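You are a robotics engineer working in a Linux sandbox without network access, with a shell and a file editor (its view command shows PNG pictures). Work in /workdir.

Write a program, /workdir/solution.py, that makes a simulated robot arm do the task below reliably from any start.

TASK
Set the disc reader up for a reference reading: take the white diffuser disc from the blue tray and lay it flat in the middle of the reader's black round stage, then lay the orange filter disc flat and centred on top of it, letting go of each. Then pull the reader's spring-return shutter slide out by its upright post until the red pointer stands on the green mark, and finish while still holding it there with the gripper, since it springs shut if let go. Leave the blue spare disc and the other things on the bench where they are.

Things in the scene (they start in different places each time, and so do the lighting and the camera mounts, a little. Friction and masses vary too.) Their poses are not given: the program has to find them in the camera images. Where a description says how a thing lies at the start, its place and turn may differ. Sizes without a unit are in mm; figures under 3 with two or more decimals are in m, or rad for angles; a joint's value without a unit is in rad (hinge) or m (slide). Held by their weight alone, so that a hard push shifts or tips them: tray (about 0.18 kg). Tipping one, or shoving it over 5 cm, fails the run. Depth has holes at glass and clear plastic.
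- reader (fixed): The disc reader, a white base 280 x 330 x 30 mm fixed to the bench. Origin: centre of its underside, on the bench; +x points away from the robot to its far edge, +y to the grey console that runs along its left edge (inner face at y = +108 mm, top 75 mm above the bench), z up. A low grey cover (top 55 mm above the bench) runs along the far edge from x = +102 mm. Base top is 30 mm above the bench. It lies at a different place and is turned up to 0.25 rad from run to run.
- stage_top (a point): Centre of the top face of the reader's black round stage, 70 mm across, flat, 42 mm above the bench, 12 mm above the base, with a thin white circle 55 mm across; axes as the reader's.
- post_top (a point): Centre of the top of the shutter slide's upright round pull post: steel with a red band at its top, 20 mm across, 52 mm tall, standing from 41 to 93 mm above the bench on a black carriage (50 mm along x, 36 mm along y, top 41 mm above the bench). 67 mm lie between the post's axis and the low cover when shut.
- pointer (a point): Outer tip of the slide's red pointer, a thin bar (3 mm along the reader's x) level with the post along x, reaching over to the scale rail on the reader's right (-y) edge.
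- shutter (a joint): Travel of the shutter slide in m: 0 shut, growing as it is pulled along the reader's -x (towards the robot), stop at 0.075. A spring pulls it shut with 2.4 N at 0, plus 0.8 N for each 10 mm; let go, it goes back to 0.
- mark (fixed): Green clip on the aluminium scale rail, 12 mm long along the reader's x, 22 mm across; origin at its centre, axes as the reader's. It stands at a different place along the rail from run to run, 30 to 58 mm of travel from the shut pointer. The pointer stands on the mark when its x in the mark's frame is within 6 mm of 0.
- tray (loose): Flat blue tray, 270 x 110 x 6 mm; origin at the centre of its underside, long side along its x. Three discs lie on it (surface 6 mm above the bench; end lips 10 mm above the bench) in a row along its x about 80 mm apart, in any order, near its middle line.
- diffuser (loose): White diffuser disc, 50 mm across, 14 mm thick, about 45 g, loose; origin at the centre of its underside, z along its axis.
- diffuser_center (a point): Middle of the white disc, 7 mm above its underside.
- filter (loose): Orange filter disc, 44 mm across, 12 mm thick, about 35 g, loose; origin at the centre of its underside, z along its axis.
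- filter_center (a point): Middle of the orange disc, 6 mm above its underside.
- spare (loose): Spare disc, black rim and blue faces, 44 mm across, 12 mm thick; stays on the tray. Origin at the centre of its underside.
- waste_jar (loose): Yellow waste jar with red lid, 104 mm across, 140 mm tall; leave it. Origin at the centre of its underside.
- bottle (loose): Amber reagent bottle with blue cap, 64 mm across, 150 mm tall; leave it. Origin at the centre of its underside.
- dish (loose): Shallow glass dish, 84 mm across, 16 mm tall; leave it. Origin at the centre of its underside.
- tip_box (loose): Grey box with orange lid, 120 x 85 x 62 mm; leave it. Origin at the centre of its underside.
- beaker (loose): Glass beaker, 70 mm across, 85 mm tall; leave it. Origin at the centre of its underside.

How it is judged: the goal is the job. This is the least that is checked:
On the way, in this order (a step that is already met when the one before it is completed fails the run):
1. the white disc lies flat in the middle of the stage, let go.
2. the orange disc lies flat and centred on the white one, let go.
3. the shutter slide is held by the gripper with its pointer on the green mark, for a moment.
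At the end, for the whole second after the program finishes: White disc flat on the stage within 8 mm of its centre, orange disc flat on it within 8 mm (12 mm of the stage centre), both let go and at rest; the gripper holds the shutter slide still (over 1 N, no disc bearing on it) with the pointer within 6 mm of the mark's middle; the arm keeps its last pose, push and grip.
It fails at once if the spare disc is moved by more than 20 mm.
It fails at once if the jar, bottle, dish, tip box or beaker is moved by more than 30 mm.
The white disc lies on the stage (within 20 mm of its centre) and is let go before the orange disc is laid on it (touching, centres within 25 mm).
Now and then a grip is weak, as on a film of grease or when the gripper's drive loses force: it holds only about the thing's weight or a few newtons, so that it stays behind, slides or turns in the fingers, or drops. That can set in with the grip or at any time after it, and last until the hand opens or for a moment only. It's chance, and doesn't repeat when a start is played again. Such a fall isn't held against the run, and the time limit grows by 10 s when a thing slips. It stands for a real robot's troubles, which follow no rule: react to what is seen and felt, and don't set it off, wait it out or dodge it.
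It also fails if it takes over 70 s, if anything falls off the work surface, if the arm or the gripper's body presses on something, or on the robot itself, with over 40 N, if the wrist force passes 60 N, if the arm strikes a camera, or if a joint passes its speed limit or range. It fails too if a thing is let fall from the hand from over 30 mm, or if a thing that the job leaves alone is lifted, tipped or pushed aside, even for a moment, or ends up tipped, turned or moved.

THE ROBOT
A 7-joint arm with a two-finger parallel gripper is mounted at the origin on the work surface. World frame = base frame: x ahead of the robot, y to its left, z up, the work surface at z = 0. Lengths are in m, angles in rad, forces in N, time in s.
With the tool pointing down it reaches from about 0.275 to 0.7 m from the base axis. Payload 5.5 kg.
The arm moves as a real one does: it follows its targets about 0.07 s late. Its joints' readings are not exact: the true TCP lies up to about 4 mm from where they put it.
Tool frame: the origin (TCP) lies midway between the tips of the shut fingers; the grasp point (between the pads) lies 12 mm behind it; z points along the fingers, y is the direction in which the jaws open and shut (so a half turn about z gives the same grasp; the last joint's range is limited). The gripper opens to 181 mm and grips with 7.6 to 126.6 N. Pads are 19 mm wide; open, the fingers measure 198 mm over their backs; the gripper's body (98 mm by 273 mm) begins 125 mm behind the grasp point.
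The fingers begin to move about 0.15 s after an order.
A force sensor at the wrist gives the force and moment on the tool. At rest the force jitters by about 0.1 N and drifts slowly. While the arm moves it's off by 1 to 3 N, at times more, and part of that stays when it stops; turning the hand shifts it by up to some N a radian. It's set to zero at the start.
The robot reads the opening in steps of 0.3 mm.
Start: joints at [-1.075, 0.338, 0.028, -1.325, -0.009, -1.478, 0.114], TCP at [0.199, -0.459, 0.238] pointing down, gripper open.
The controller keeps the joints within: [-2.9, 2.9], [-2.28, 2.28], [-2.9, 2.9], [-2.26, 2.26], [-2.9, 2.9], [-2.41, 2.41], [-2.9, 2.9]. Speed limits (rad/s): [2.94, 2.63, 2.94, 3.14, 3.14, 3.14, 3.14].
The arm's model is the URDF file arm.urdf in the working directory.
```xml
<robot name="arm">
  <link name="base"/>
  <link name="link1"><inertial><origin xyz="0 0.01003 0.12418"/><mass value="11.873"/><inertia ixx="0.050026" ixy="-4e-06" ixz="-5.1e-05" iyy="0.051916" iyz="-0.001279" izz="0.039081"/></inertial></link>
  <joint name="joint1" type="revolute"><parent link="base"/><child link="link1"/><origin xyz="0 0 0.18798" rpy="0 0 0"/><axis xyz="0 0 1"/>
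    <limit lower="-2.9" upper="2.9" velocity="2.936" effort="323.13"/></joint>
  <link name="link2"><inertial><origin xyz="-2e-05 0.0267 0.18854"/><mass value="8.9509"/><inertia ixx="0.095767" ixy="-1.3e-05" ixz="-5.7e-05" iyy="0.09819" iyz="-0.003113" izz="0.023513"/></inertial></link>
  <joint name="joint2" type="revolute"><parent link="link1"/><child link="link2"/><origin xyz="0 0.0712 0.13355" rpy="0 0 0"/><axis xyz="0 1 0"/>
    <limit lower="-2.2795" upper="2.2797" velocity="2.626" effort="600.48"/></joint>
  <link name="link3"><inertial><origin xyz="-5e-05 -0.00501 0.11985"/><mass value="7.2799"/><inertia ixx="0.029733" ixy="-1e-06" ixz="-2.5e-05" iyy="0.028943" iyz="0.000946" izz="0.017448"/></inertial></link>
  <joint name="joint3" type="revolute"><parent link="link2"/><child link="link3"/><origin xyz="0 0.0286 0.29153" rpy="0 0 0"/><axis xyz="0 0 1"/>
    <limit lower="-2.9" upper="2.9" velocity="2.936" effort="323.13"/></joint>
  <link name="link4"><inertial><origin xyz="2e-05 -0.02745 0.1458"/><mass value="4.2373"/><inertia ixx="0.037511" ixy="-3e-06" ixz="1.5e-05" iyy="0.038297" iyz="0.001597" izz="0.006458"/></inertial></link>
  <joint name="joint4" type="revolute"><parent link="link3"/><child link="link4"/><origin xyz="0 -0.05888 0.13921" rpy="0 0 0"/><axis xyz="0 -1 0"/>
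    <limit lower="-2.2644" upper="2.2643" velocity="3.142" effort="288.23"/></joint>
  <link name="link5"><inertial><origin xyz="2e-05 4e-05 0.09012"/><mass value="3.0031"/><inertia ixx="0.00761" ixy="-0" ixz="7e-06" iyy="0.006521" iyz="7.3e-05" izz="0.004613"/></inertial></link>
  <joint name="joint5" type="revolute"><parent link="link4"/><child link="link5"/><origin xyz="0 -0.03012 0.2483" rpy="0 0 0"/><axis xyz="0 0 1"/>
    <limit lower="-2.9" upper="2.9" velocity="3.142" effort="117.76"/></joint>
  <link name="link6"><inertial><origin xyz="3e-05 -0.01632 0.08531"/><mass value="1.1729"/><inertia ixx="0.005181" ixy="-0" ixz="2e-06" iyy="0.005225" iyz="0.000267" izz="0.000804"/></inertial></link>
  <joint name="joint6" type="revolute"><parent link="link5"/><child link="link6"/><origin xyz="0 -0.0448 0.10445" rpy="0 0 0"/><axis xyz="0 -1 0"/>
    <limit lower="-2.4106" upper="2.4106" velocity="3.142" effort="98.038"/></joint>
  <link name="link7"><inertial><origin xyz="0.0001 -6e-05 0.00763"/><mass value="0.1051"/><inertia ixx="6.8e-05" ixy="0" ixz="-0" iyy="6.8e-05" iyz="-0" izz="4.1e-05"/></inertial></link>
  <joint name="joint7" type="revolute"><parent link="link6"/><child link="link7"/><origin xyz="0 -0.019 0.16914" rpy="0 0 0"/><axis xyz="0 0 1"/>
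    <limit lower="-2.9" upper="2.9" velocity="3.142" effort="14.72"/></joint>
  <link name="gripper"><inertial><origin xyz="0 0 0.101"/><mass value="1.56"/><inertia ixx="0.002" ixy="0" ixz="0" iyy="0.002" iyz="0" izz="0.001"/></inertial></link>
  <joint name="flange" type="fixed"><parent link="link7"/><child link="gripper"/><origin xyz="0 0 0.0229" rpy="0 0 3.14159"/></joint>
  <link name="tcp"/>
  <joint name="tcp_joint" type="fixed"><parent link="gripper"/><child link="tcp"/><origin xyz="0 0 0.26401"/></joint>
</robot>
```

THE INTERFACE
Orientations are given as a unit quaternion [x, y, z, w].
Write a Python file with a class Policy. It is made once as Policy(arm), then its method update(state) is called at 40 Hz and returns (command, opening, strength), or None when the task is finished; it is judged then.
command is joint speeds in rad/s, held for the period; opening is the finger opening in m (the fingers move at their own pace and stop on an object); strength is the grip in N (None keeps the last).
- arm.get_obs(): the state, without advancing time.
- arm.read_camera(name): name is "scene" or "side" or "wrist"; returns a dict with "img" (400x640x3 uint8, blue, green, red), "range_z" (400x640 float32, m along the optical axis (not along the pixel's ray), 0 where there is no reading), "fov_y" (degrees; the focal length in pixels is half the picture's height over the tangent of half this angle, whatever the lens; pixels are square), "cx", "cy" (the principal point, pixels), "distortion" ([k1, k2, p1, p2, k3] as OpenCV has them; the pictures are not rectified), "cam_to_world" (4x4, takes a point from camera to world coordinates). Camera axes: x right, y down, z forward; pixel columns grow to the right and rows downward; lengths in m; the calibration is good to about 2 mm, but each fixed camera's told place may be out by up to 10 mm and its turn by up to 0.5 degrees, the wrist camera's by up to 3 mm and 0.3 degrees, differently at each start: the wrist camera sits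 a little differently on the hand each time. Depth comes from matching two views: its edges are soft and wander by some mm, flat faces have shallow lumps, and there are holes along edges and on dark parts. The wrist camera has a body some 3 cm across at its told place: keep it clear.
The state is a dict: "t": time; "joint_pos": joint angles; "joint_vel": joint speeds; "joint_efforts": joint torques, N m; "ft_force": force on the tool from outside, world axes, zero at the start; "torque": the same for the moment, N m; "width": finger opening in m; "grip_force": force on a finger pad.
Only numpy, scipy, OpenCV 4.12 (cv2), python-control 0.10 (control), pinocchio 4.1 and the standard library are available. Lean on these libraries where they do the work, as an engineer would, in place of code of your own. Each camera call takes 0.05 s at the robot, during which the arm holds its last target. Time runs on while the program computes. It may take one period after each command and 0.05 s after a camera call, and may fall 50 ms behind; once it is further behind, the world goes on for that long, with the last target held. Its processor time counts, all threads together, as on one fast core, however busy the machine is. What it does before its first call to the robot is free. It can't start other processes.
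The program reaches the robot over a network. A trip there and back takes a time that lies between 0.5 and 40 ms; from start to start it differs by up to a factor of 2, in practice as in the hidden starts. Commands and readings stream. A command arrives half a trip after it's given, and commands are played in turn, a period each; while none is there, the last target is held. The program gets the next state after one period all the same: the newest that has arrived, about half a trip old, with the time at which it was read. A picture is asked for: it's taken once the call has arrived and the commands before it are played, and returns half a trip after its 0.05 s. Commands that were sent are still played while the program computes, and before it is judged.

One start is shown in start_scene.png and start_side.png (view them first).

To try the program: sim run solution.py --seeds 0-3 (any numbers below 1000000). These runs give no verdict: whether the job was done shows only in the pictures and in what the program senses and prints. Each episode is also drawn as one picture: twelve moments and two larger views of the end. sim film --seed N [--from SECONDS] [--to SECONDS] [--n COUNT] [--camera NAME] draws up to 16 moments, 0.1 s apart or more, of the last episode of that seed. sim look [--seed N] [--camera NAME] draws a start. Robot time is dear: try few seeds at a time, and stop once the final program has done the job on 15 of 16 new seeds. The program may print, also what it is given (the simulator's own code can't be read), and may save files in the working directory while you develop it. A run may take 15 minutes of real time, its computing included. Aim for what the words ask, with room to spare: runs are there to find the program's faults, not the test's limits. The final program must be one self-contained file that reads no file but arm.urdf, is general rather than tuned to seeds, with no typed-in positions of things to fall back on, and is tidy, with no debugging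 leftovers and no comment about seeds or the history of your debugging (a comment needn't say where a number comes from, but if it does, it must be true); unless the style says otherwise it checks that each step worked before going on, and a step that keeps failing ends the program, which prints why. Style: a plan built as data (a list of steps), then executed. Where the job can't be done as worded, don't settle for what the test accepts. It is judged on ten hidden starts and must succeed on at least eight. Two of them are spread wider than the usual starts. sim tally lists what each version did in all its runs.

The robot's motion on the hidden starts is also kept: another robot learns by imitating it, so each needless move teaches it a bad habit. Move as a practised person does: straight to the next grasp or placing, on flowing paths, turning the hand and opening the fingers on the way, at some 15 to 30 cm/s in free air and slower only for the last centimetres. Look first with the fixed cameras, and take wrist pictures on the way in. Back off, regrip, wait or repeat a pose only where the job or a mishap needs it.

View /workdir/start_scene.png

View /workdir/start_side.png

```bash
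cd /workdir; ls -la; sim --help; sim run --help; sim look --help; sim film --help; nproc; python -V
```

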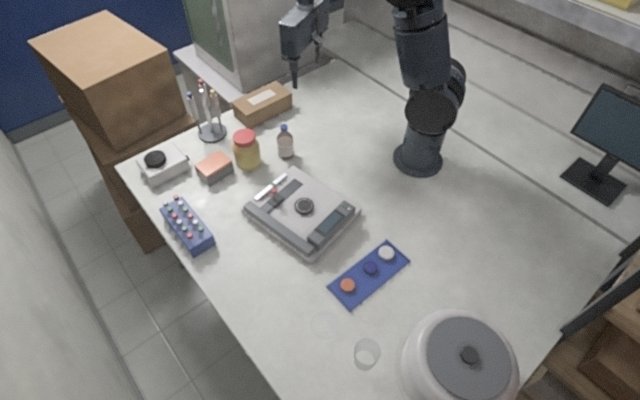

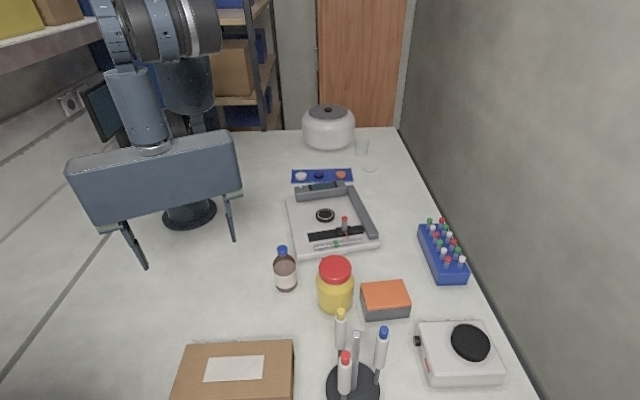

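```text
total 664
drwxr-xr-x  3 agent agent   4096 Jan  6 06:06 .
drwxr-xr-x 23 root  root    4096 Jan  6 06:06 ..
-rw-r--r--  1 agent agent   3493 Jan  1  1970 arm.urdf
drwxr-xr-x  2 agent agent   4096 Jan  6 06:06 pics
-rw-r--r--  1 agent agent 343869 Jan  1  1970 start_scene.png
-rw-r--r--  1 agent agent 316662 Jan  1  1970 start_side.png
usage: sim [-h] {run,look,film,tally} ...

positional arguments:
  {run,look,film,tally}

options:
  -h, --help            show this help message and exit
usage: sim run [-h] [--seeds SEEDS] [--film] program

positional arguments:
  program

options:
  -h, --help     show this help message and exit
  --seeds SEEDS
  --film
usage: sim look [-h] [--seed SEED] [--camera CAMERA]

options:
  -h, --help       show this help message and exit
  --seed SEED
  --camera CAMERA
usage: sim film [-h] [--seed SEED] [--from START] [--to STOP] [--n N]
                [--camera CAMERA]

options:
  -h, --help       show this help message and exit
  --seed SEED
  --from START
  --to STOP
  --n N
  --camera CAMERA
4
Python 3.13.15
```

```bash
cd /workdir; mkdir -p dev data; cat > dev/probe.py <<'E'
import numpy as np, pickle, time, os, glob
class Policy:
    def __init__(s, arm):
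        s.arm=arm
    def update(s, st):
        d={n:s.arm.read_camera(n) for n in ("scene","side","wrist")}
        d['st']=st
        k=len(glob.glob('/workdir/data/start_*'))
        pickle.dump(d,open(f'/workdir/data/start_{k}_{os.getpid()}.pkl','wb'))
        print(st, s.arm.get_obs()['t'])
        for n in ("scene","side","wrist"):
            print(n,{k:v for k,v in d[n].items() if k not in('img','range_z')})
        return None
E
time sim run dev/probe.py --seeds 0-7 | cut -c1-400 | head -80; ls data pics
```

```text
seed 0: ran (1.49 s)
  peaks (forces smoothed over 0.04 s; joint_speed as a share of its limit): {'wrist_N': 0.03, 'joint_speed': 0.0}
  printed:
    {'t': 0.0, 'joint_pos': array([-1.0752184 ,  0.33866127,  0.0281171 , -1.32553131, -0.00920442,
           -1.47854538,  0.11413484]), 'joint_vel': array([-0.00130091, -0.0005607 , -0.00100008, -0.00016848,  0.00077652,
            0.00219557,  0.00030133]), 'joint_efforts': array([-2.14110790e-02, -7.11047404e+01, -3.31041707e+00,  2.56855485e+01,
           -2.37655661e+00, -4.08457808e-02,  1.71193638e-02]), 'ft_force': array([0., 0., 0.]), 'torque': array([-0.00278606, -0.00180213, -0.00419068]), 'grip_force': 0.0, 'width': 0.180964} 0.1833
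    scene {'fov_y': 54.17671998591023, 'cx': 316.8225897086622, 'cy': 202.25890996007675, 'distortion': array([-0.0344297,  0.       ,  0.       ,  0.       ,  0.       ]), 'cam_to_world': array([[-0.77674447,  0.49358433, -0.39120651,  1.01475789],
           [ 0.62972617,  0.61912796, -0.46917536,  0.58540489],
           [ 0.01062928, -0.61078235, -0.79172719,  1.12140794],
           [ 0.        ,  0.        ,  0.        ,  1.        ]])}
    side {'fov_y': 63.39403064547498, 'cx': 322.1320527625299, 'cy': 198.97791820712465, 'distortion': array([0.02081867, 0.        , 0.        , 0.        , 0.        ]), 'cam_to_world': array([[ 0.99922755, -0.0184007 ,  0.03472339,  0.47820294],
           [-0.03900976, -0.57119679,  0.81988564, -0.98351833],
           [ 0.00474742, -0.82060688, -0.57147337,  0.73169273],
           [ 0.        ,  0.        ,  0.        ,  1.        ]])}
    wrist {'fov_y': 54.99867648661583, 'cx': 315.2721635467623, 'cy': 203.64153173123734, 'distortion': array([0.01263574, 0.        , 0.        , 0.        , 0.        ]), 'cam_to_world': array([[-0.91776207, -0.38885682, -0.08064218,  0.22832644],
           [-0.39712922,  0.89919169,  0.18369185, -0.5235681 ],
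           [ 0.00108295,  0.20061078, -0.97967043,  0.48258411],
           [ 0.        ,  0.        ,  0.        ,  1.        ]])}
seed 1: ran (1.49 s)
  peaks (forces smoothed over 0.04 s; joint_speed as a share of its limit): {'wrist_N': 0.03, 'joint_speed': 0.0}
  printed:
    {'t': 0.0, 'joint_pos': array([-1.07519596,  0.33868183,  0.02808581, -1.32555365, -0.00919808,
           -1.47848603,  0.11409049]), 'joint_vel': array([-1.11422093e-03, -8.65776740e-05,  1.43565553e-03,  9.35970939e-04,
            9.36771099e-04,  1.22650764e-03,  6.67085958e-04]), 'joint_efforts': array([-1.89214264e-02, -7.10862151e+01, -3.30151124e+00,  2.57076009e+01,
           -2.36005443e+00, -3.37307370e-02,  1.68293061e-02]), 'ft_force': array([0., 0., 0.]), 'torque': array([ 0.00413541, -0.00946162,  0.00279932]), 'grip_force': 0.0, 'width': 0.180964} 0.1833
    scene {'fov_y': 54.17671998591023, 'cx': 316.8225897086622, 'cy': 202.25890996007675, 'distortion': array([-0.0344297,  0.       ,  0.       ,  0.       ,  0.       ]), 'cam_to_world': array([[-0.7614465 ,  0.51083166, -0.39906169,  1.01928177],
           [ 0.64820285,  0.60542623, -0.46183563,  0.56515951],
           [ 0.00568215, -0.61033605, -0.79212223,  1.07920253],
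           [ 0.        ,  0.        ,  0.        ,  1.        ]])}
    side {'fov_y': 63.39403064547498, 'cx': 322.1320527625299, 'cy': 198.97791820712465, 'distortion': array([0.02081867, 0.        , 0.        , 0.        , 0.        ]), 'cam_to_world': array([[ 0.99784761, -0.05528075,  0.03527305,  0.47788123],
           [-0.06090458, -0.58190024,  0.81097641, -0.96960522],
           [-0.02430598, -0.81137917, -0.58401461,  0.74659178],
           [ 0.        ,  0.        ,  0.        ,  1.        ]])}
    wrist {'fov_y': 54.99867648661583, 'cx': 315.2721635467623, 'cy': 203.64153173123734, 'distortion': array([0.01263574, 0.        , 0.        , 0.        , 0.        ]), 'cam_to_world': array([[-0.91776207, -0.38885682, -0.08064218,  0.22832477],
           [-0.39712922,  0.89919169,  0.18369185, -0.52356879],
           [ 0.00108295,  0.20061078, -0.97967043,  0.48258113],
           [ 0.        ,  0.        ,  0.        ,  1.        ]])}
seed 2: ran (1.49 s)
  peaks (forces smoothed over 0.04 s; joint_speed as a share of its limit): {'wrist_N': 0.03, 'joint_speed': 0.0}
  printed:
    {'t': 0.0, 'joint_pos': array([-1.07516576,  0.3386826 ,  0.02810024, -1.32553341, -0.0092225 ,
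           -1.47846803,  0.11410544]), 'joint_vel': array([ 0.0007716 ,  0.0004228 ,  0.00082233, -0.00109921,  0.00077917,
            0.00057509,  0.00027245]), 'joint_efforts': array([-2.17452840e-02, -7.11032192e+01, -3.32919889e+00,  2.56853464e+01,
           -2.37148138e+00, -3.95884896e-02, -2.91876347e-03]), 'ft_force': array([0., 0., 0.]), 'torque': array([ 0.00104149,  0.00543351, -0.00295929]), 'grip_force': 0.0, 'width': 0.180964} 0.1833
    scene {'fov_y': 54.17671998591023, 'cx': 316.8225897086622, 'cy': 202.25890996007675, 'distortion': array([-0.0344297,  0.       ,  0.       ,  0.       ,  0.       ]), 'cam_to_world': array([[-0.76771703,  0.50918857, -0.3890213 ,  1.03278442],
           [ 0.64064863,  0.59720798, -0.48260953,  0.59478473],
           [-0.01341263, -0.61973351, -0.7846977 ,  1.10321132],
           [ 0.        ,  0.        ,  0.        ,  1.        ]])}
    side {'fov_y': 63.39403064547498, 'cx': 322.1320527625299, 'cy': 198.97791820712465, 'distortion': array([0.02081867, 0.        , 0.        , 0.        , 0.        ]), 'cam_to_world': array([[ 0.9985362 , -0.02024121,  0.05015721,  0.47526127],
           [-0.05222612, -0.60200622,  0.79678161, -0.96320979],
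           [ 0.01406713, -0.7982348 , -0.60218213,  0.7690559 ],
           [ 0.        ,  0.        ,  0.        ,  1.        ]])}
    wrist {'fov_y': 54.99867648661583, 'cx': 315.2721635467623, 'cy': 203.64153173123734, 'distortion': array([0.01263574, 0.        , 0.        , 0.        , 0.        ]), 'cam_to_world': array([[-0.91776207, -0.38885682, -0.08064218,  0.22832399],
           [-0.39712922,  0.89919169,  0.18369185, -0.52357406],
           [ 0.00108295,  0.20061078, -0.97967043,  0.48257829],
           [ 0.        ,  0.        ,  0.        ,  1.        ]])}
seed 3: ran (1.49 s)
  peaks (forces smoothed over 0.04 s; joint_speed as a share of its limit): {'wrist_N': 0.03, 'joint_speed': 0.0}
  printed:
    {'t': 0.0, 'joint_pos': array([-1.07518752,  0.33867856,  0.02807783, -1.32553596, -0.00916789,
           -1.47849786,  0.11411252]), 'joint_vel': array([ 0.0001052 ,  0.00067477, -0.0001947 , -0.00080196,  0.00016065,
           -0.00051936,  0.00010596]), 'joint_efforts': array([-2.93719468e-03, -7.10953083e+01, -3.31952699e+00,  2.56684281e+01,
           -2.37196301e+00, -2.88358943e-02,  2.06956321e-02]), 'ft_force': array([0., 0., 0.]), 'torque': array([-0.00275229, -0.00382618, -0.0058509 ]), 'grip_force': 0.0, 'width': 0.180964} 0.1833
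    scene {'fov_y': 54.17671998591023, 'cx': 316.8225897086622, 'cy': 202.25890996007675, 'distortion': array([-0.0344297,  0.       ,  0.       ,  0.       ,  0.       ]), 'cam_to_world': array([[-0.76995675,  0.50561595, -0.38925457,  1.03330979],
           [ 0.6380565 ,  0.60326811, -0.47848876,  0.58024737],
           [-0.00710668, -0.61678205, -0.7871019 ,  1.10477578],
           [ 0.        ,  0.        ,  0.        ,  1.        ]])}
    side {'fov_y': 63.39403064547498, 'cx': 322.1320527625299, 'cy': 198.97791820712465, 'distortion': array([0.02081867, 0.        , 0.        , 0.        , 0.        ]), 'cam_to_world': array([[ 0.99873378, -0.02057182,  0.04590893,  0.45766006],
           [-0.04930534, -0.58149967,  0.81205118, -0.95582951],
           [ 0.00999066, -0.8132865 , -0.58177766,  0.73427503],
           [ 0.        ,  0.        ,  0.        ,  1.        ]])}
    wrist {'fov_y': 54.99867648661583, 'cx': 315.2721635467623, 'cy': 203.64153173123734, 'distortion': array([0.01263574, 0.        , 0.        , 0.        , 0.        ]), 'cam_to_world': array([[-0.91776207, -0.38885682, -0.08064218,  0.22832561],
           [-0.39712922,  0.89919169,  0.18369185, -0.52356965],
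           [ 0.00108295,  0.20061078, -0.97967043,  0.48258229],
           [ 0.        ,  0.        ,  0.        ,  1.        ]])}
seed 4: ran (1.5 s)
  peaks (forces smoothed over 0.04 s; joint_speed as a share of its limit): {'wrist_N': 0.03, 'joint_speed': 0.0}
  printed:
    {'t': 0.0, 'joint_pos': array([-1.07519068,  0.33868278,  0.02809391, -1.32551797, -0.0091934 ,
data:
start_0_914.pkl
start_1_918.pkl
start_2_919.pkl
start_3_916.pkl
start_4_1425.pkl
start_5_1432.pkl
start_6_1429.pkl
start_7_1423.pkl

pics:

real	0m15.577s
user	0m0.060s
sys	0m0.012s
```

```bash
cd /workdir; cat > dev/view.py <<'E'
import numpy as np, pickle, glob, cv2
fs=sorted(glob.glob('data/start_*'))
D=[pickle.load(open(f,'rb')) for f in fs]
cv2.imwrite('dev/a.png',np.vstack([np.hstack([D[i+j]['scene']['img'] for j in range(2)]) for i in range(0,8,2)]))
cv2.imwrite('dev/b.png',np.vstack([np.hstack([D[i+j]['side']['img'] for j in range(2)]) for i in range(0,8,2)]))
def cloud(c):
    h,w=c['range_z'].shape; f=h/2/np.tan(np.radians(c['fov_y'])/2)
    K=np.array([[f,0,c['cx']],[0,f,c['cy']],[0,0,1]])
    u,v=np.meshgrid(np.arange(w),np.arange(h))
    n=cv2.undistortPoints(np.stack([u,v],-1).reshape(-1,1,2).astype(np.float32),K,c['distortion']).reshape(h,w,2)
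    p=np.dstack([n,np.ones((h,w))])*c['range_z'][...,None]
    T=c['cam_to_world']; return p@T[:3,:3].T+T[:3,3]
rows=[]
for n in ('scene','side','wrist'):
    c=D[0][n]; P=cloud(c)
    z=cv2.applyColorMap(np.clip((P[...,2]+.02)/.12*255,0,255).astype(np.uint8),cv2.COLORMAP_TURBO); z[c['range_z']==0]=0
    rows.append(np.hstack([c['img'],z]))
cv2.imwrite('dev/c.png',np.vstack(rows))
E
python dev/view.py
```

View /workdir/dev/a.png

View /workdir/dev/b.png

View /workdir/dev/c.png

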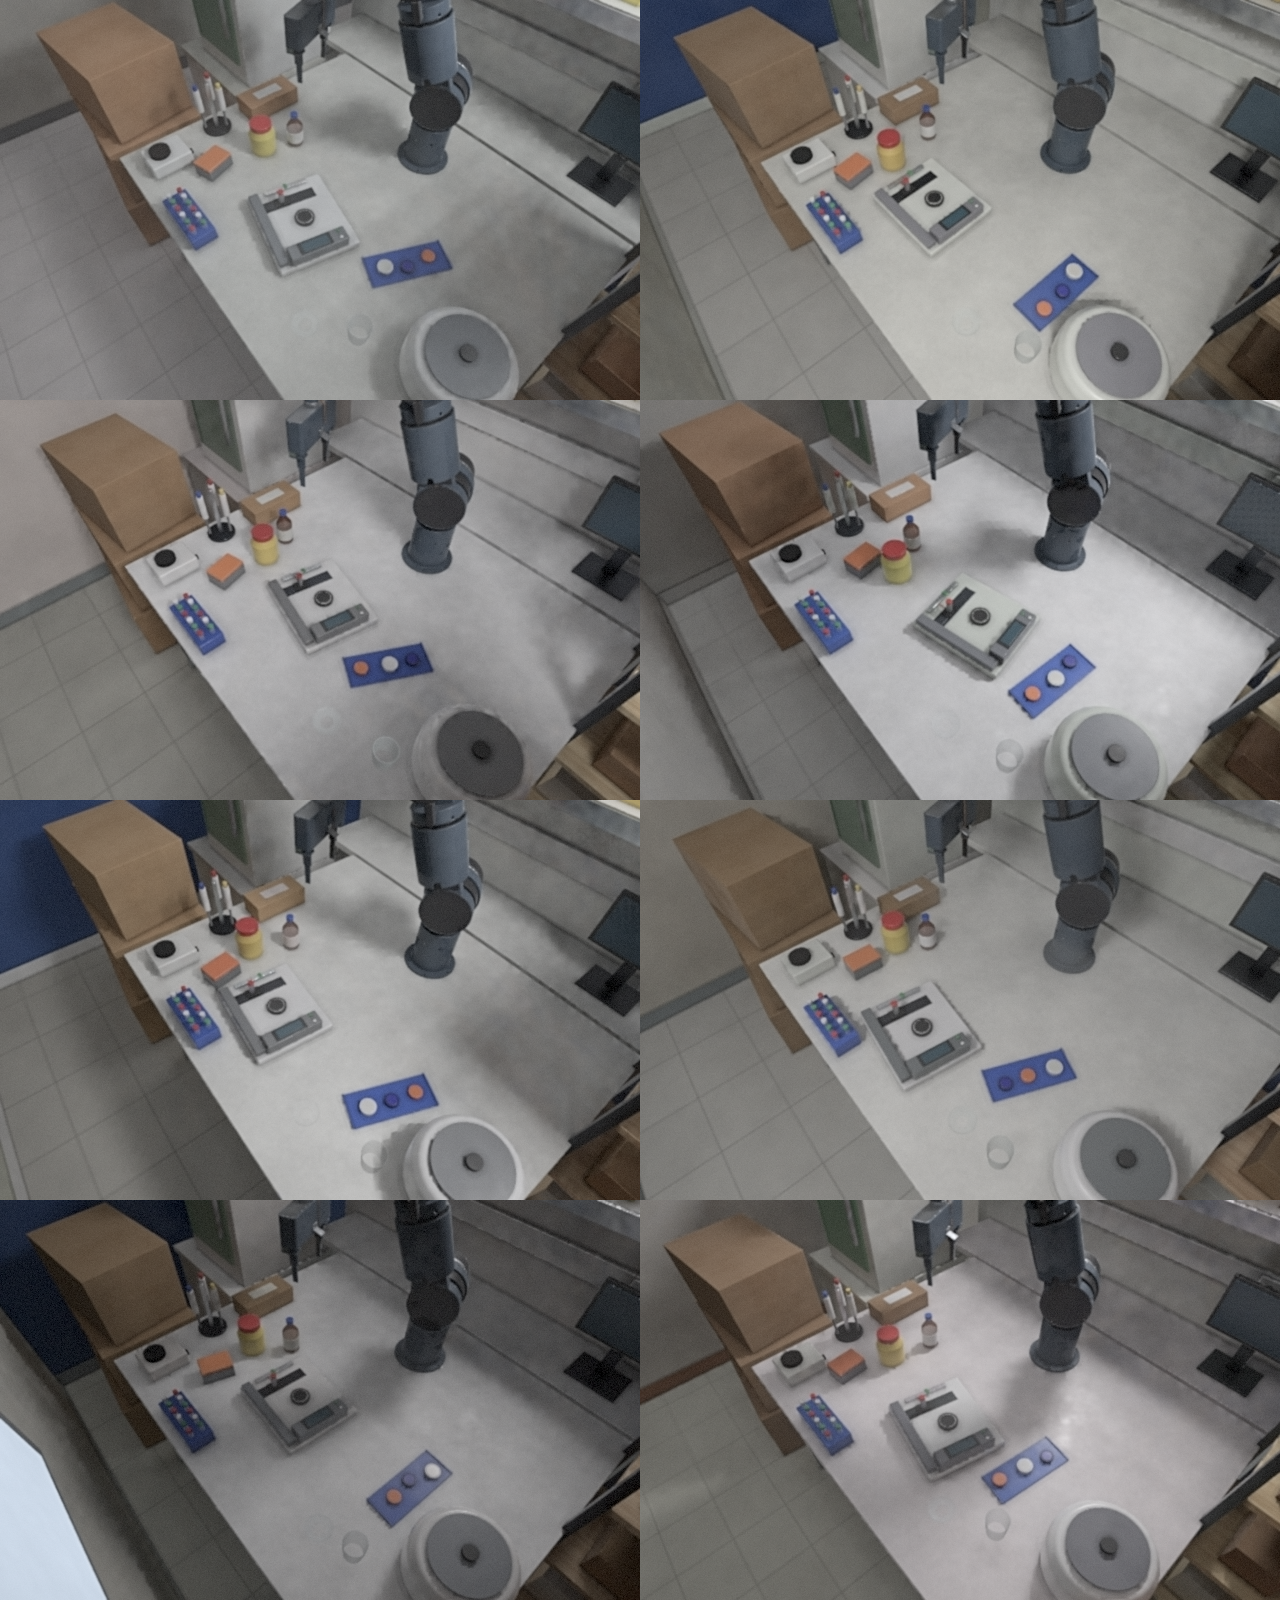

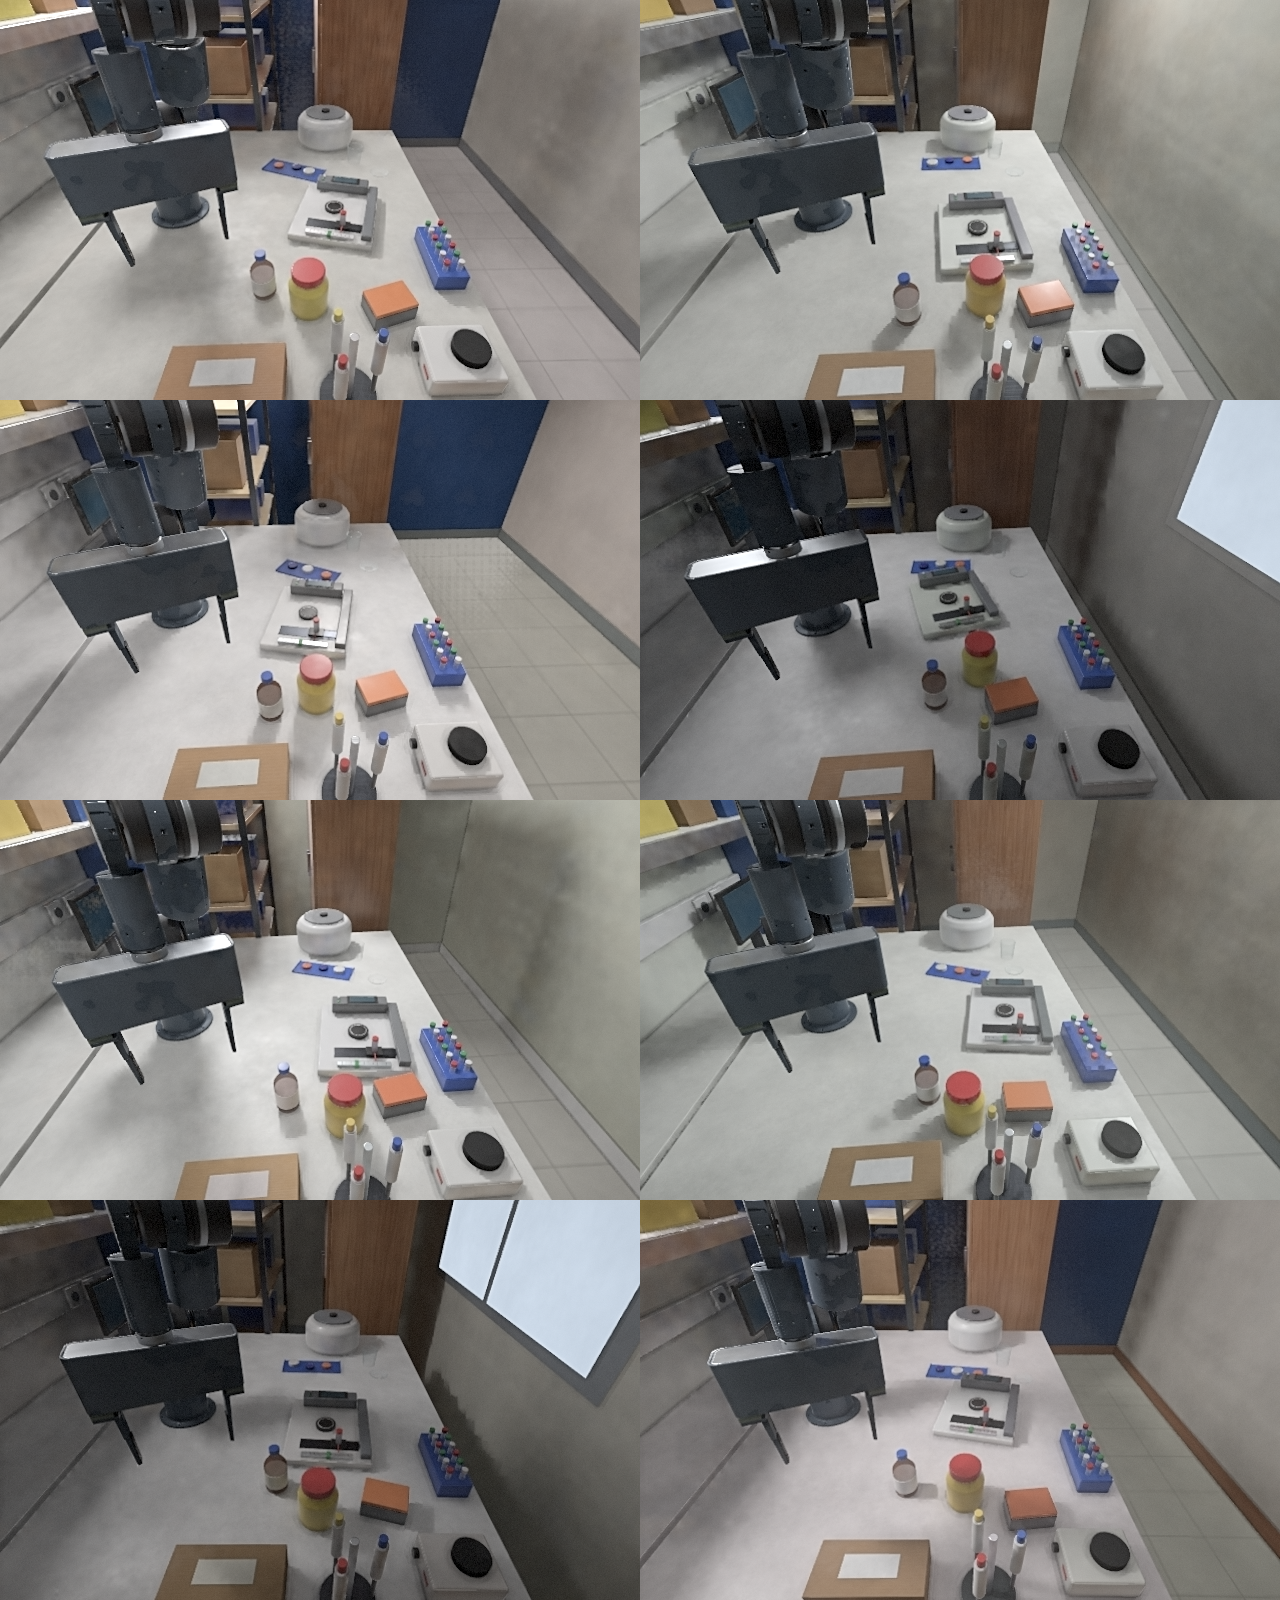

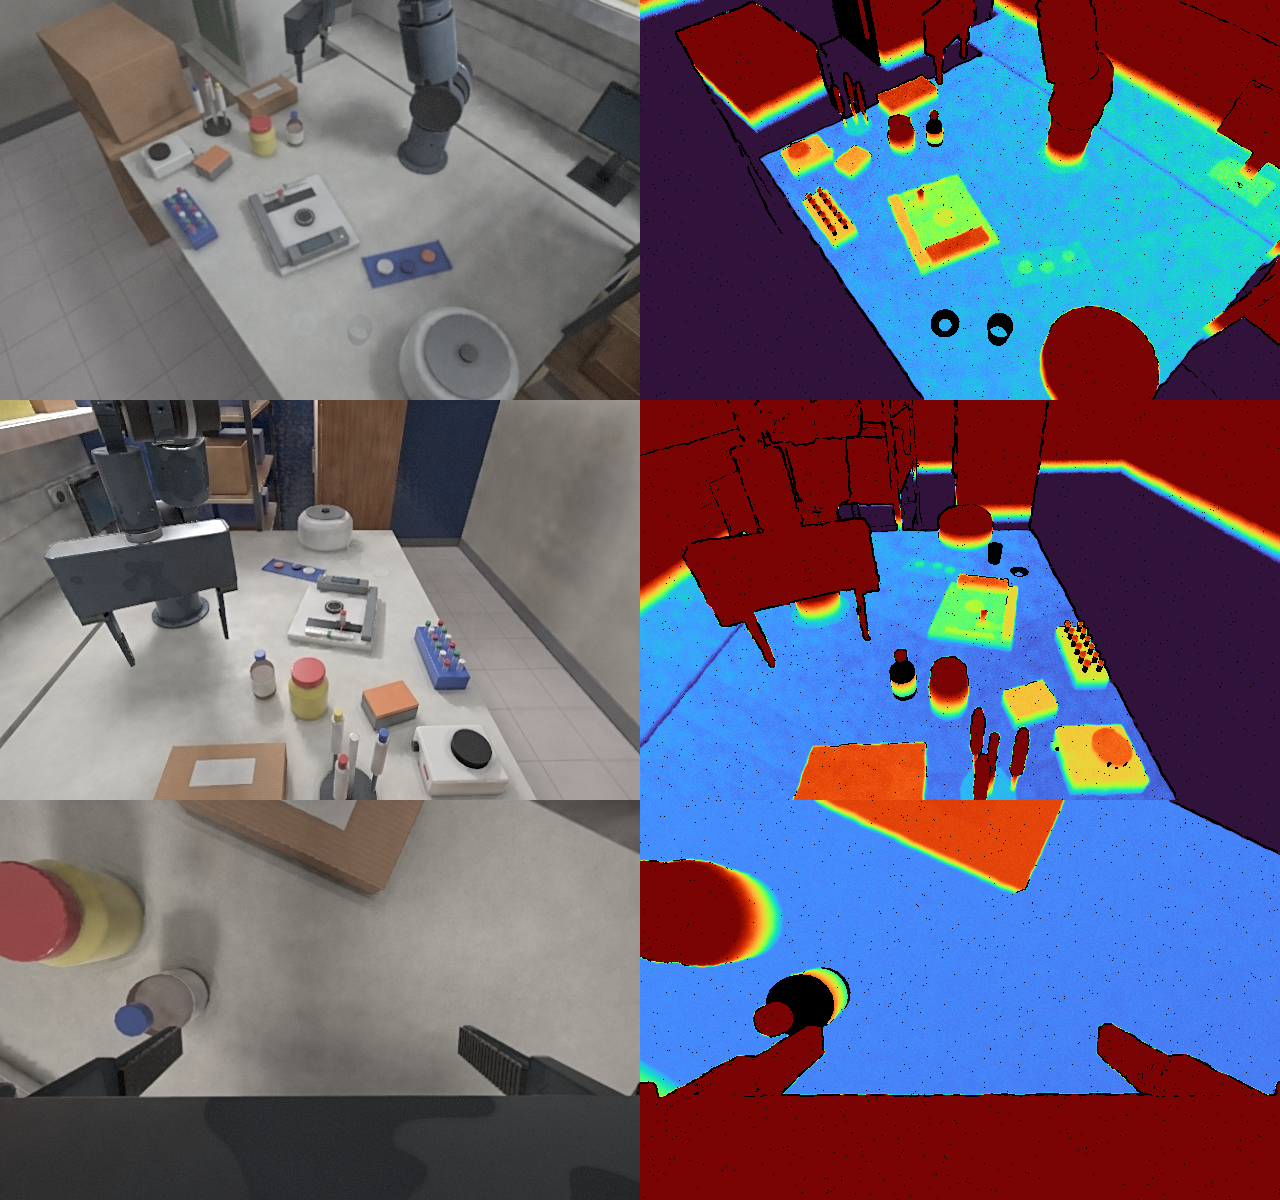

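```bash
cd /workdir; cat > dev/common.py <<'E'
import numpy as np, pickle, glob, cv2, pinocchio as pin
np.set_printoptions(precision=4,suppress=True,linewidth=160)
def cloud(c):
    h,w=c['range_z'].shape; f=h/2/np.tan(np.radians(c['fov_y'])/2)
    K=np.array([[f,0,c['cx']],[0,f,c['cy']],[0,0,1]])
    u,v=np.meshgrid(np.arange(w),np.arange(h))
    n=cv2.undistortPoints(np.stack([u,v],-1).reshape(-1,1,2).astype(np.float32),K,c['distortion']).reshape(h,w,2)
    p=np.dstack([n,np.ones((h,w))])*c['range_z'][...,None]
    T=c['cam_to_world']; return p@T[:3,:3].T+T[:3,3]
m=pin.buildModelFromUrdf('/workdir/arm.urdf'); d=m.createData(); fid=m.getFrameId('tcp')
def fk(q):
    pin.framesForwardKinematics(m,d,np.array(q)); return d.oMf[fid].homogeneous.copy()
E
cat > dev/v2.py <<'E'
from common import *
D=[pickle.load(open(f,'rb')) for f in sorted(glob.glob('data/start_*'))]
T=fk(D[0]['st']['joint_pos']); print(T); print(np.linalg.inv(T)@D[0]['wrist']['cam_to_world'])
for x in D:
    c=x['wrist']; P=cloud(c); T=fk(x['st']['joint_pos']); L=(P-T[:3,3])@T[:3,:3]
    ok=c['range_z']>0
    b=ok&(abs(P[...,2])<.02); A=np.c_[P[b][:,:2]-P[b][:,:2].mean(0),np.ones(b.sum())]; s=np.linalg.lstsq(A,P[b][:,2],rcond=None)[0]; print('wrist plane',s,(A@s-P[b][:,2]).std())
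    for sg in(-1,1):
        f=ok&(L[...,2]>-.03)&(L[...,2]<.01)&(abs(L[...,0])<.03)&(L[...,1]*sg>.05)&(L[...,1]*sg<.12)
        print('  finger',np.percentile(L[f],[2,50,98],axis=0).T.ravel())
ims=[]
for x in D:
    c=x['scene']; P=cloud(c); ok=c['range_z']>0
    b=ok&(abs(P[...,2])<.03)&(P[...,0]>.1)&(P[...,0]<.8)&(abs(P[...,1])<.6)
    for it in range(4):
        A=np.c_[P[b][:,:2],np.ones(b.sum())]; s=np.linalg.lstsq(A,P[b][:,2],rcond=None)[0]
        r=P[...,2]-P[...,:2]@s[:2]-s[2]; b=b&(abs(r)<[.01,.006,.005,.005][it])
    print(s,r[b].std())
    ce=ok&(P[...,1]>.4)&(P[...,0]>.3)&(P[...,0]<.9)&(r>.1)&(P[...,1]<1); print('  centrifuge',P[ce].min(0),np.percentile(r[ce],[50,90,99.9]))
    im=np.zeros((400,320,3),np.uint8); hm=np.zeros((400,320))
    p=P[ok&(r>-.02)&(r<.3)]; col=c['img'][ok&(r>-.02)&(r<.3)]; rr=r[ok&(r>-.02)&(r<.3)]; o=np.argsort(rr)
    u=((p[o,0]+.2)/.004).astype(int); v=((.9-p[o,1])/.004).astype(int); k=(u>=0)&(u<320)&(v>=0)&(v<400)
    im[v[k],u[k]]=col[o][k]; ims.append(im)
cv2.imwrite('dev/a.png',np.vstack([np.hstack(ims[:4]),np.hstack(ims[4:])]))
E
PYTHONPATH=dev python dev/v2.py
```

View /workdir/dev/a.png

```text
Traceback (most recent call last):
  File "/workdir/dev/v2.py", line 1, in <module>
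    from common import *
  File "/workdir/dev/common.py", line 1, in <module>
    import numpy as np, pickle, glob, cv2, pinocchio as pin
ModuleNotFoundError: No module named 'cv2'
```

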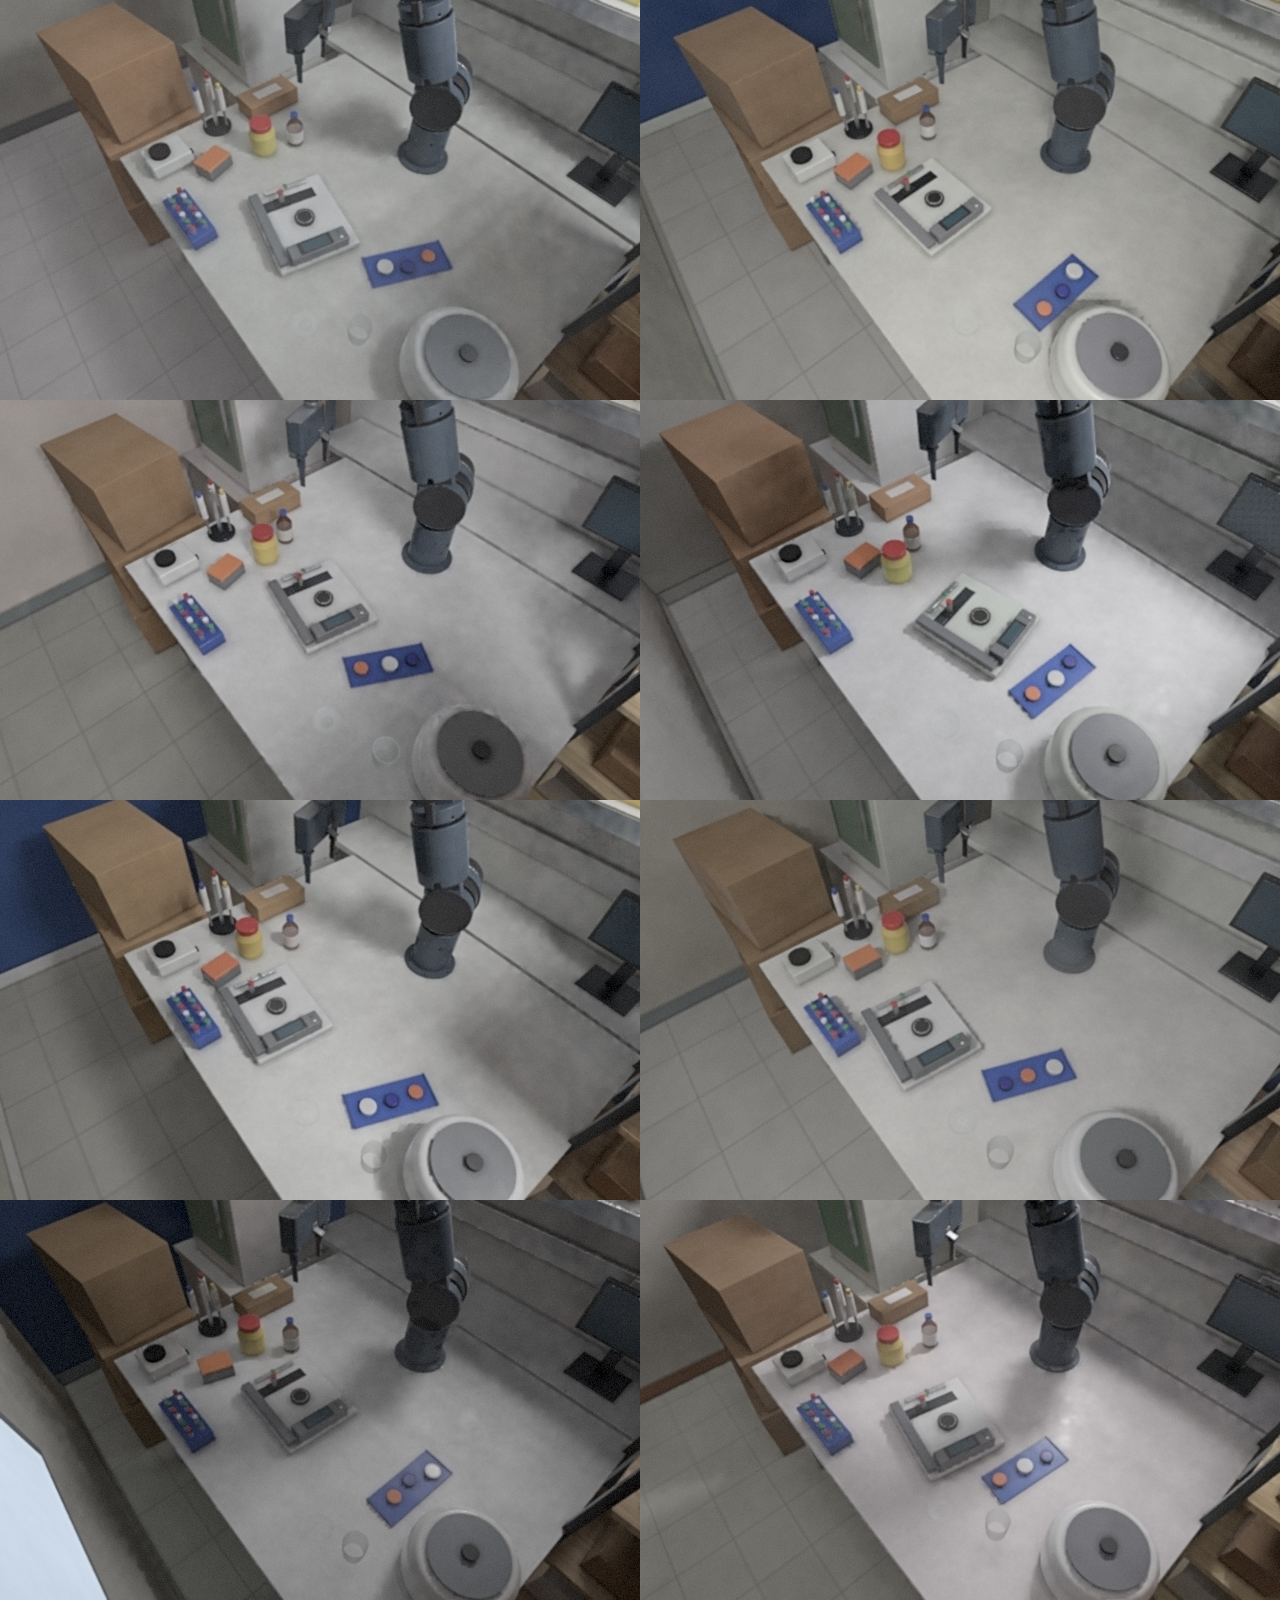

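```bash
cd /workdir; python dev/v2.py
```

View /workdir/dev/a.png

```text
[[ 0.3975 -0.9176 -0.0004  0.1987]
 [-0.9176 -0.3975  0.001  -0.4585]
 [-0.001  -0.0001 -1.      0.2381]
 [ 0.      0.      0.      1.    ]]
[[-0.0004 -0.9799 -0.1996  0.0712]
 [ 1.     -0.0007  0.001  -0.0013]
 [-0.0011 -0.1996  0.9799 -0.2446]
 [ 0.      0.      0.      1.    ]]
wrist plane [ 0.0046 -0.0015  0.0002] 0.001673048076183297
  finger [-0.0153  0.0021  0.0076 -0.1049 -0.0888 -0.0877 -0.0293 -0.0178  0.0009]
  finger [-0.0192  0.0011  0.008   0.0918  0.0926  0.1098 -0.0294 -0.0176  0.0015]
wrist plane [ 0.003  -0.0017  0.002 ] 0.0016934890145281038
  finger [-0.0146  0.0029  0.0097 -0.1065 -0.0891 -0.0878 -0.0295 -0.0178  0.004 ]
  finger [-0.0151  0.0028  0.0091  0.0908  0.0916  0.1094 -0.0296 -0.0182  0.0007]
wrist plane [-0.0002 -0.0043 -0.0021] 0.002120658354103363
  finger [-0.0136  0.0013  0.0072 -0.1034 -0.0889 -0.0879 -0.0296 -0.0171  0.0012]
  finger [-0.0144  0.0004  0.0068  0.092   0.0928  0.1072 -0.0296 -0.0169  0.0038]
wrist plane [ 0.0021 -0.003   0.002 ] 0.001597699883691091
  finger [-0.0165  0.0012  0.008  -0.1062 -0.0911 -0.0899 -0.0294 -0.0169  0.0036]
  finger [-0.0191  0.002   0.0081  0.0885  0.0893  0.1048 -0.0292 -0.0178  0.0051]
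wrist plane [ 0.0018 -0.0041  0.0002] 0.002001839074902282
  finger [-0.0108  0.0055  0.0118 -0.1029 -0.0881 -0.0871 -0.0295 -0.0174  0.0035]
  finger [-0.0119  0.0054  0.0119  0.0915  0.0923  0.107  -0.0294 -0.0175  0.0018]
wrist plane [-0.0006 -0.0021  0.0006] 0.0017831129372716586
  finger [-0.0122  0.0025  0.0088 -0.1053 -0.0901 -0.0891 -0.0293 -0.0177  0.0056]
  finger [-0.0176  0.0025  0.0092  0.0903  0.0911  0.1063 -0.0297 -0.018   0.0016]
wrist plane [ 0.0023 -0.0023  0.0025] 0.001592033376581781
  finger [-0.0159  0.0028  0.0091 -0.0974 -0.0883 -0.0871 -0.0294 -0.0186  0.0013]
  finger [-0.0177  0.0024  0.0094  0.0918  0.0927  0.1097 -0.0296 -0.019  -0.0007]
wrist plane [ 0.0016 -0.0029 -0.0027] 0.0018453657740645623
  finger [-0.0117  0.0038  0.01   -0.1067 -0.0893 -0.0885 -0.0295 -0.0164  0.0028]
  finger [-0.0135  0.0037  0.0103  0.0909  0.0919  0.1069 -0.0294 -0.017   0.0018]
[-0.0067  0.0065  0.0104] 0.0022772608610548
  centrifuge [0.4102 0.463  0.1095] [0.1611 0.1649 0.178 ]
[ 0.0031 -0.0019 -0.0021] 0.002260809063590104
  centrifuge [0.4132 0.4634 0.099 ] [0.1606 0.1643 0.1772]
[ 0.001   0.0089 -0.0094] 0.0022421873891604856
  centrifuge [0.406  0.4724 0.0956] [0.1608 0.1646 0.1768]
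[ 0.0015  0.0052 -0.009 ] 0.0022349987281696368
  centrifuge [0.4135 0.4647 0.0951] [0.1613 0.1648 0.1774]
[-0.0023 -0.0025  0.0042] 0.0022596958218797044
  centrifuge [0.4109 0.4571 0.1015] [0.1615 0.165  0.1781]
[-0.0034  0.0024 -0.0013] 0.0022507874882301293
  centrifuge [0.4053 0.4659 0.0981] [0.1618 0.1654 0.1777]
[ 0.0036  0.0012 -0.0015] 0.0022826510580192397
  centrifuge [0.4207 0.4638 0.1016] [0.1614 0.1652 0.1772]
[-0.0042  0.0016  0.0043] 0.002296802057540571
  centrifuge [0.4058 0.4605 0.1025] [0.161  0.1651 0.179 ]
```

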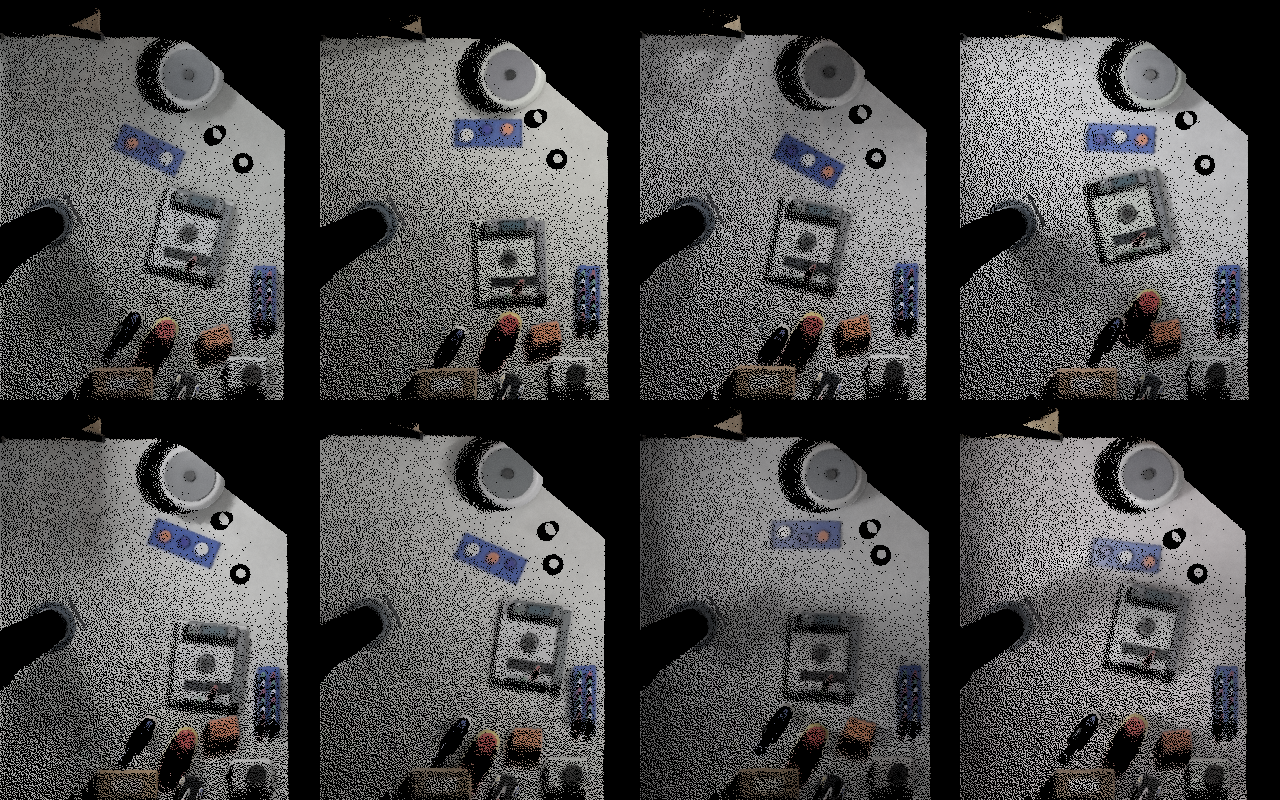

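```bash
cd /workdir; cat > dev/probe2.py <<'E'
import numpy as np, pickle, os, cv2, pinocchio as pin
m=pin.buildModelFromUrdf('arm.urdf'); d=m.createData(); fid=m.getFrameId('tcp')
def R(y): c,s=np.cos(y),np.sin(y); return np.array([[c,s,0],[s,-c,0],[0,0,-1.]])
def ik(q,p):
    q=q.copy()
    for i in range(4):
        pin.framesForwardKinematics(m,d,q); T=d.oMf[fid]
        e=np.r_[p[:3]-T.translation,pin.log3(R(p[3])@T.rotation.T)]
        J=pin.computeFrameJacobian(m,d,q,fid,pin.LOCAL_WORLD_ALIGNED)[:,[0,1,3,4,5,6]]
        q[[0,1,3,4,5,6]]+=np.linalg.solve(J,e)
    return q
class Policy:
    def __init__(s, arm): s.arm=arm; s.g=s.run(); s.w=.181; s.log=[]; s.pics=[]
    def update(s, st):
        s.st=st
        r=next(s.g,None)
        if r is None: pickle.dump((s.log,s.pics),open(f'/workdir/data/p2_{os.getpid()}.pkl','wb')); return None
        s.log.append((st,s.q.copy(),s.w)); return r
    def pic(s,tag):
        t=s.arm.get_obs()['t']; c=s.arm.read_camera('wrist'); s.pics.append((tag,c,s.st,s.arm.get_obs(),s.q.copy())); print(tag,t,s.arm.get_obs()['t'])
    def go(s,p,T,tag,mid=False):
        p=np.array(p); n=int(T*40); a=s.p
        for i in range(1,n+13):
            u=min(1,i/n); s.p=a+(p-a)*(u**3*(10-15*u+6*u*u)); q=ik(s.q,s.p); v=(q-s.q)*40; s.q=q
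            yield v,s.w,20
            if mid and i in(n//3,n//2+3): s.pic(tag+'_mid')
        s.pic(tag)
    def run(s):
        s.q=s.st['joint_pos'].copy(); s.p=np.array([.1987,-.4585,.2381,np.arctan2(-.9176,.3975)])
        s.pic('start')
        yield from s.go([.53,-.05,.25,-1.57],2.5,'high')
        s.w=.075
        yield from s.go([.53,.0,.13,-.8],1.2,'reader',True)
        s.w=.045
        yield from s.go([.56,-.12,.13,-1.75],1.2,'post')
        s.w=.075
        yield from s.go([.42,.29,.12,-.35],2.5,'tray',True)
        s.w=.0
        yield from s.go([.42,.29,.07,-.35],1.2,'tray2')
E
sim run dev/probe2.py --seeds 0; ls data pics
```

```text
seed 0: ran (12.05 s)
  peaks (forces smoothed over 0.04 s; joint_speed as a share of its limit): {'wrist_N': 4.55, 'joint_speed': 0.38}
  printed:
    start 0.0 0.0583
    high 2.8583 2.925
    reader_mid 3.325 3.3917
    reader_mid 3.6667 3.7333
    reader 4.5583 4.625
    post 6.125 6.1917
    tray_mid 7.0167 7.075
    tray_mid 7.575 7.6417
    tray 9.1167 9.1833
    tray2 10.6833 10.7417
seed 0 drawn, picture: /workdir/pics/film_9_0.png
1 run
data:
p2_2027.pkl
start_0_914.pkl
start_1_918.pkl
start_2_919.pkl
start_3_916.pkl
start_4_1425.pkl
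start_5_1432.pkl
start_6_1429.pkl
start_7_1423.pkl

pics:
film_9_0.png
```

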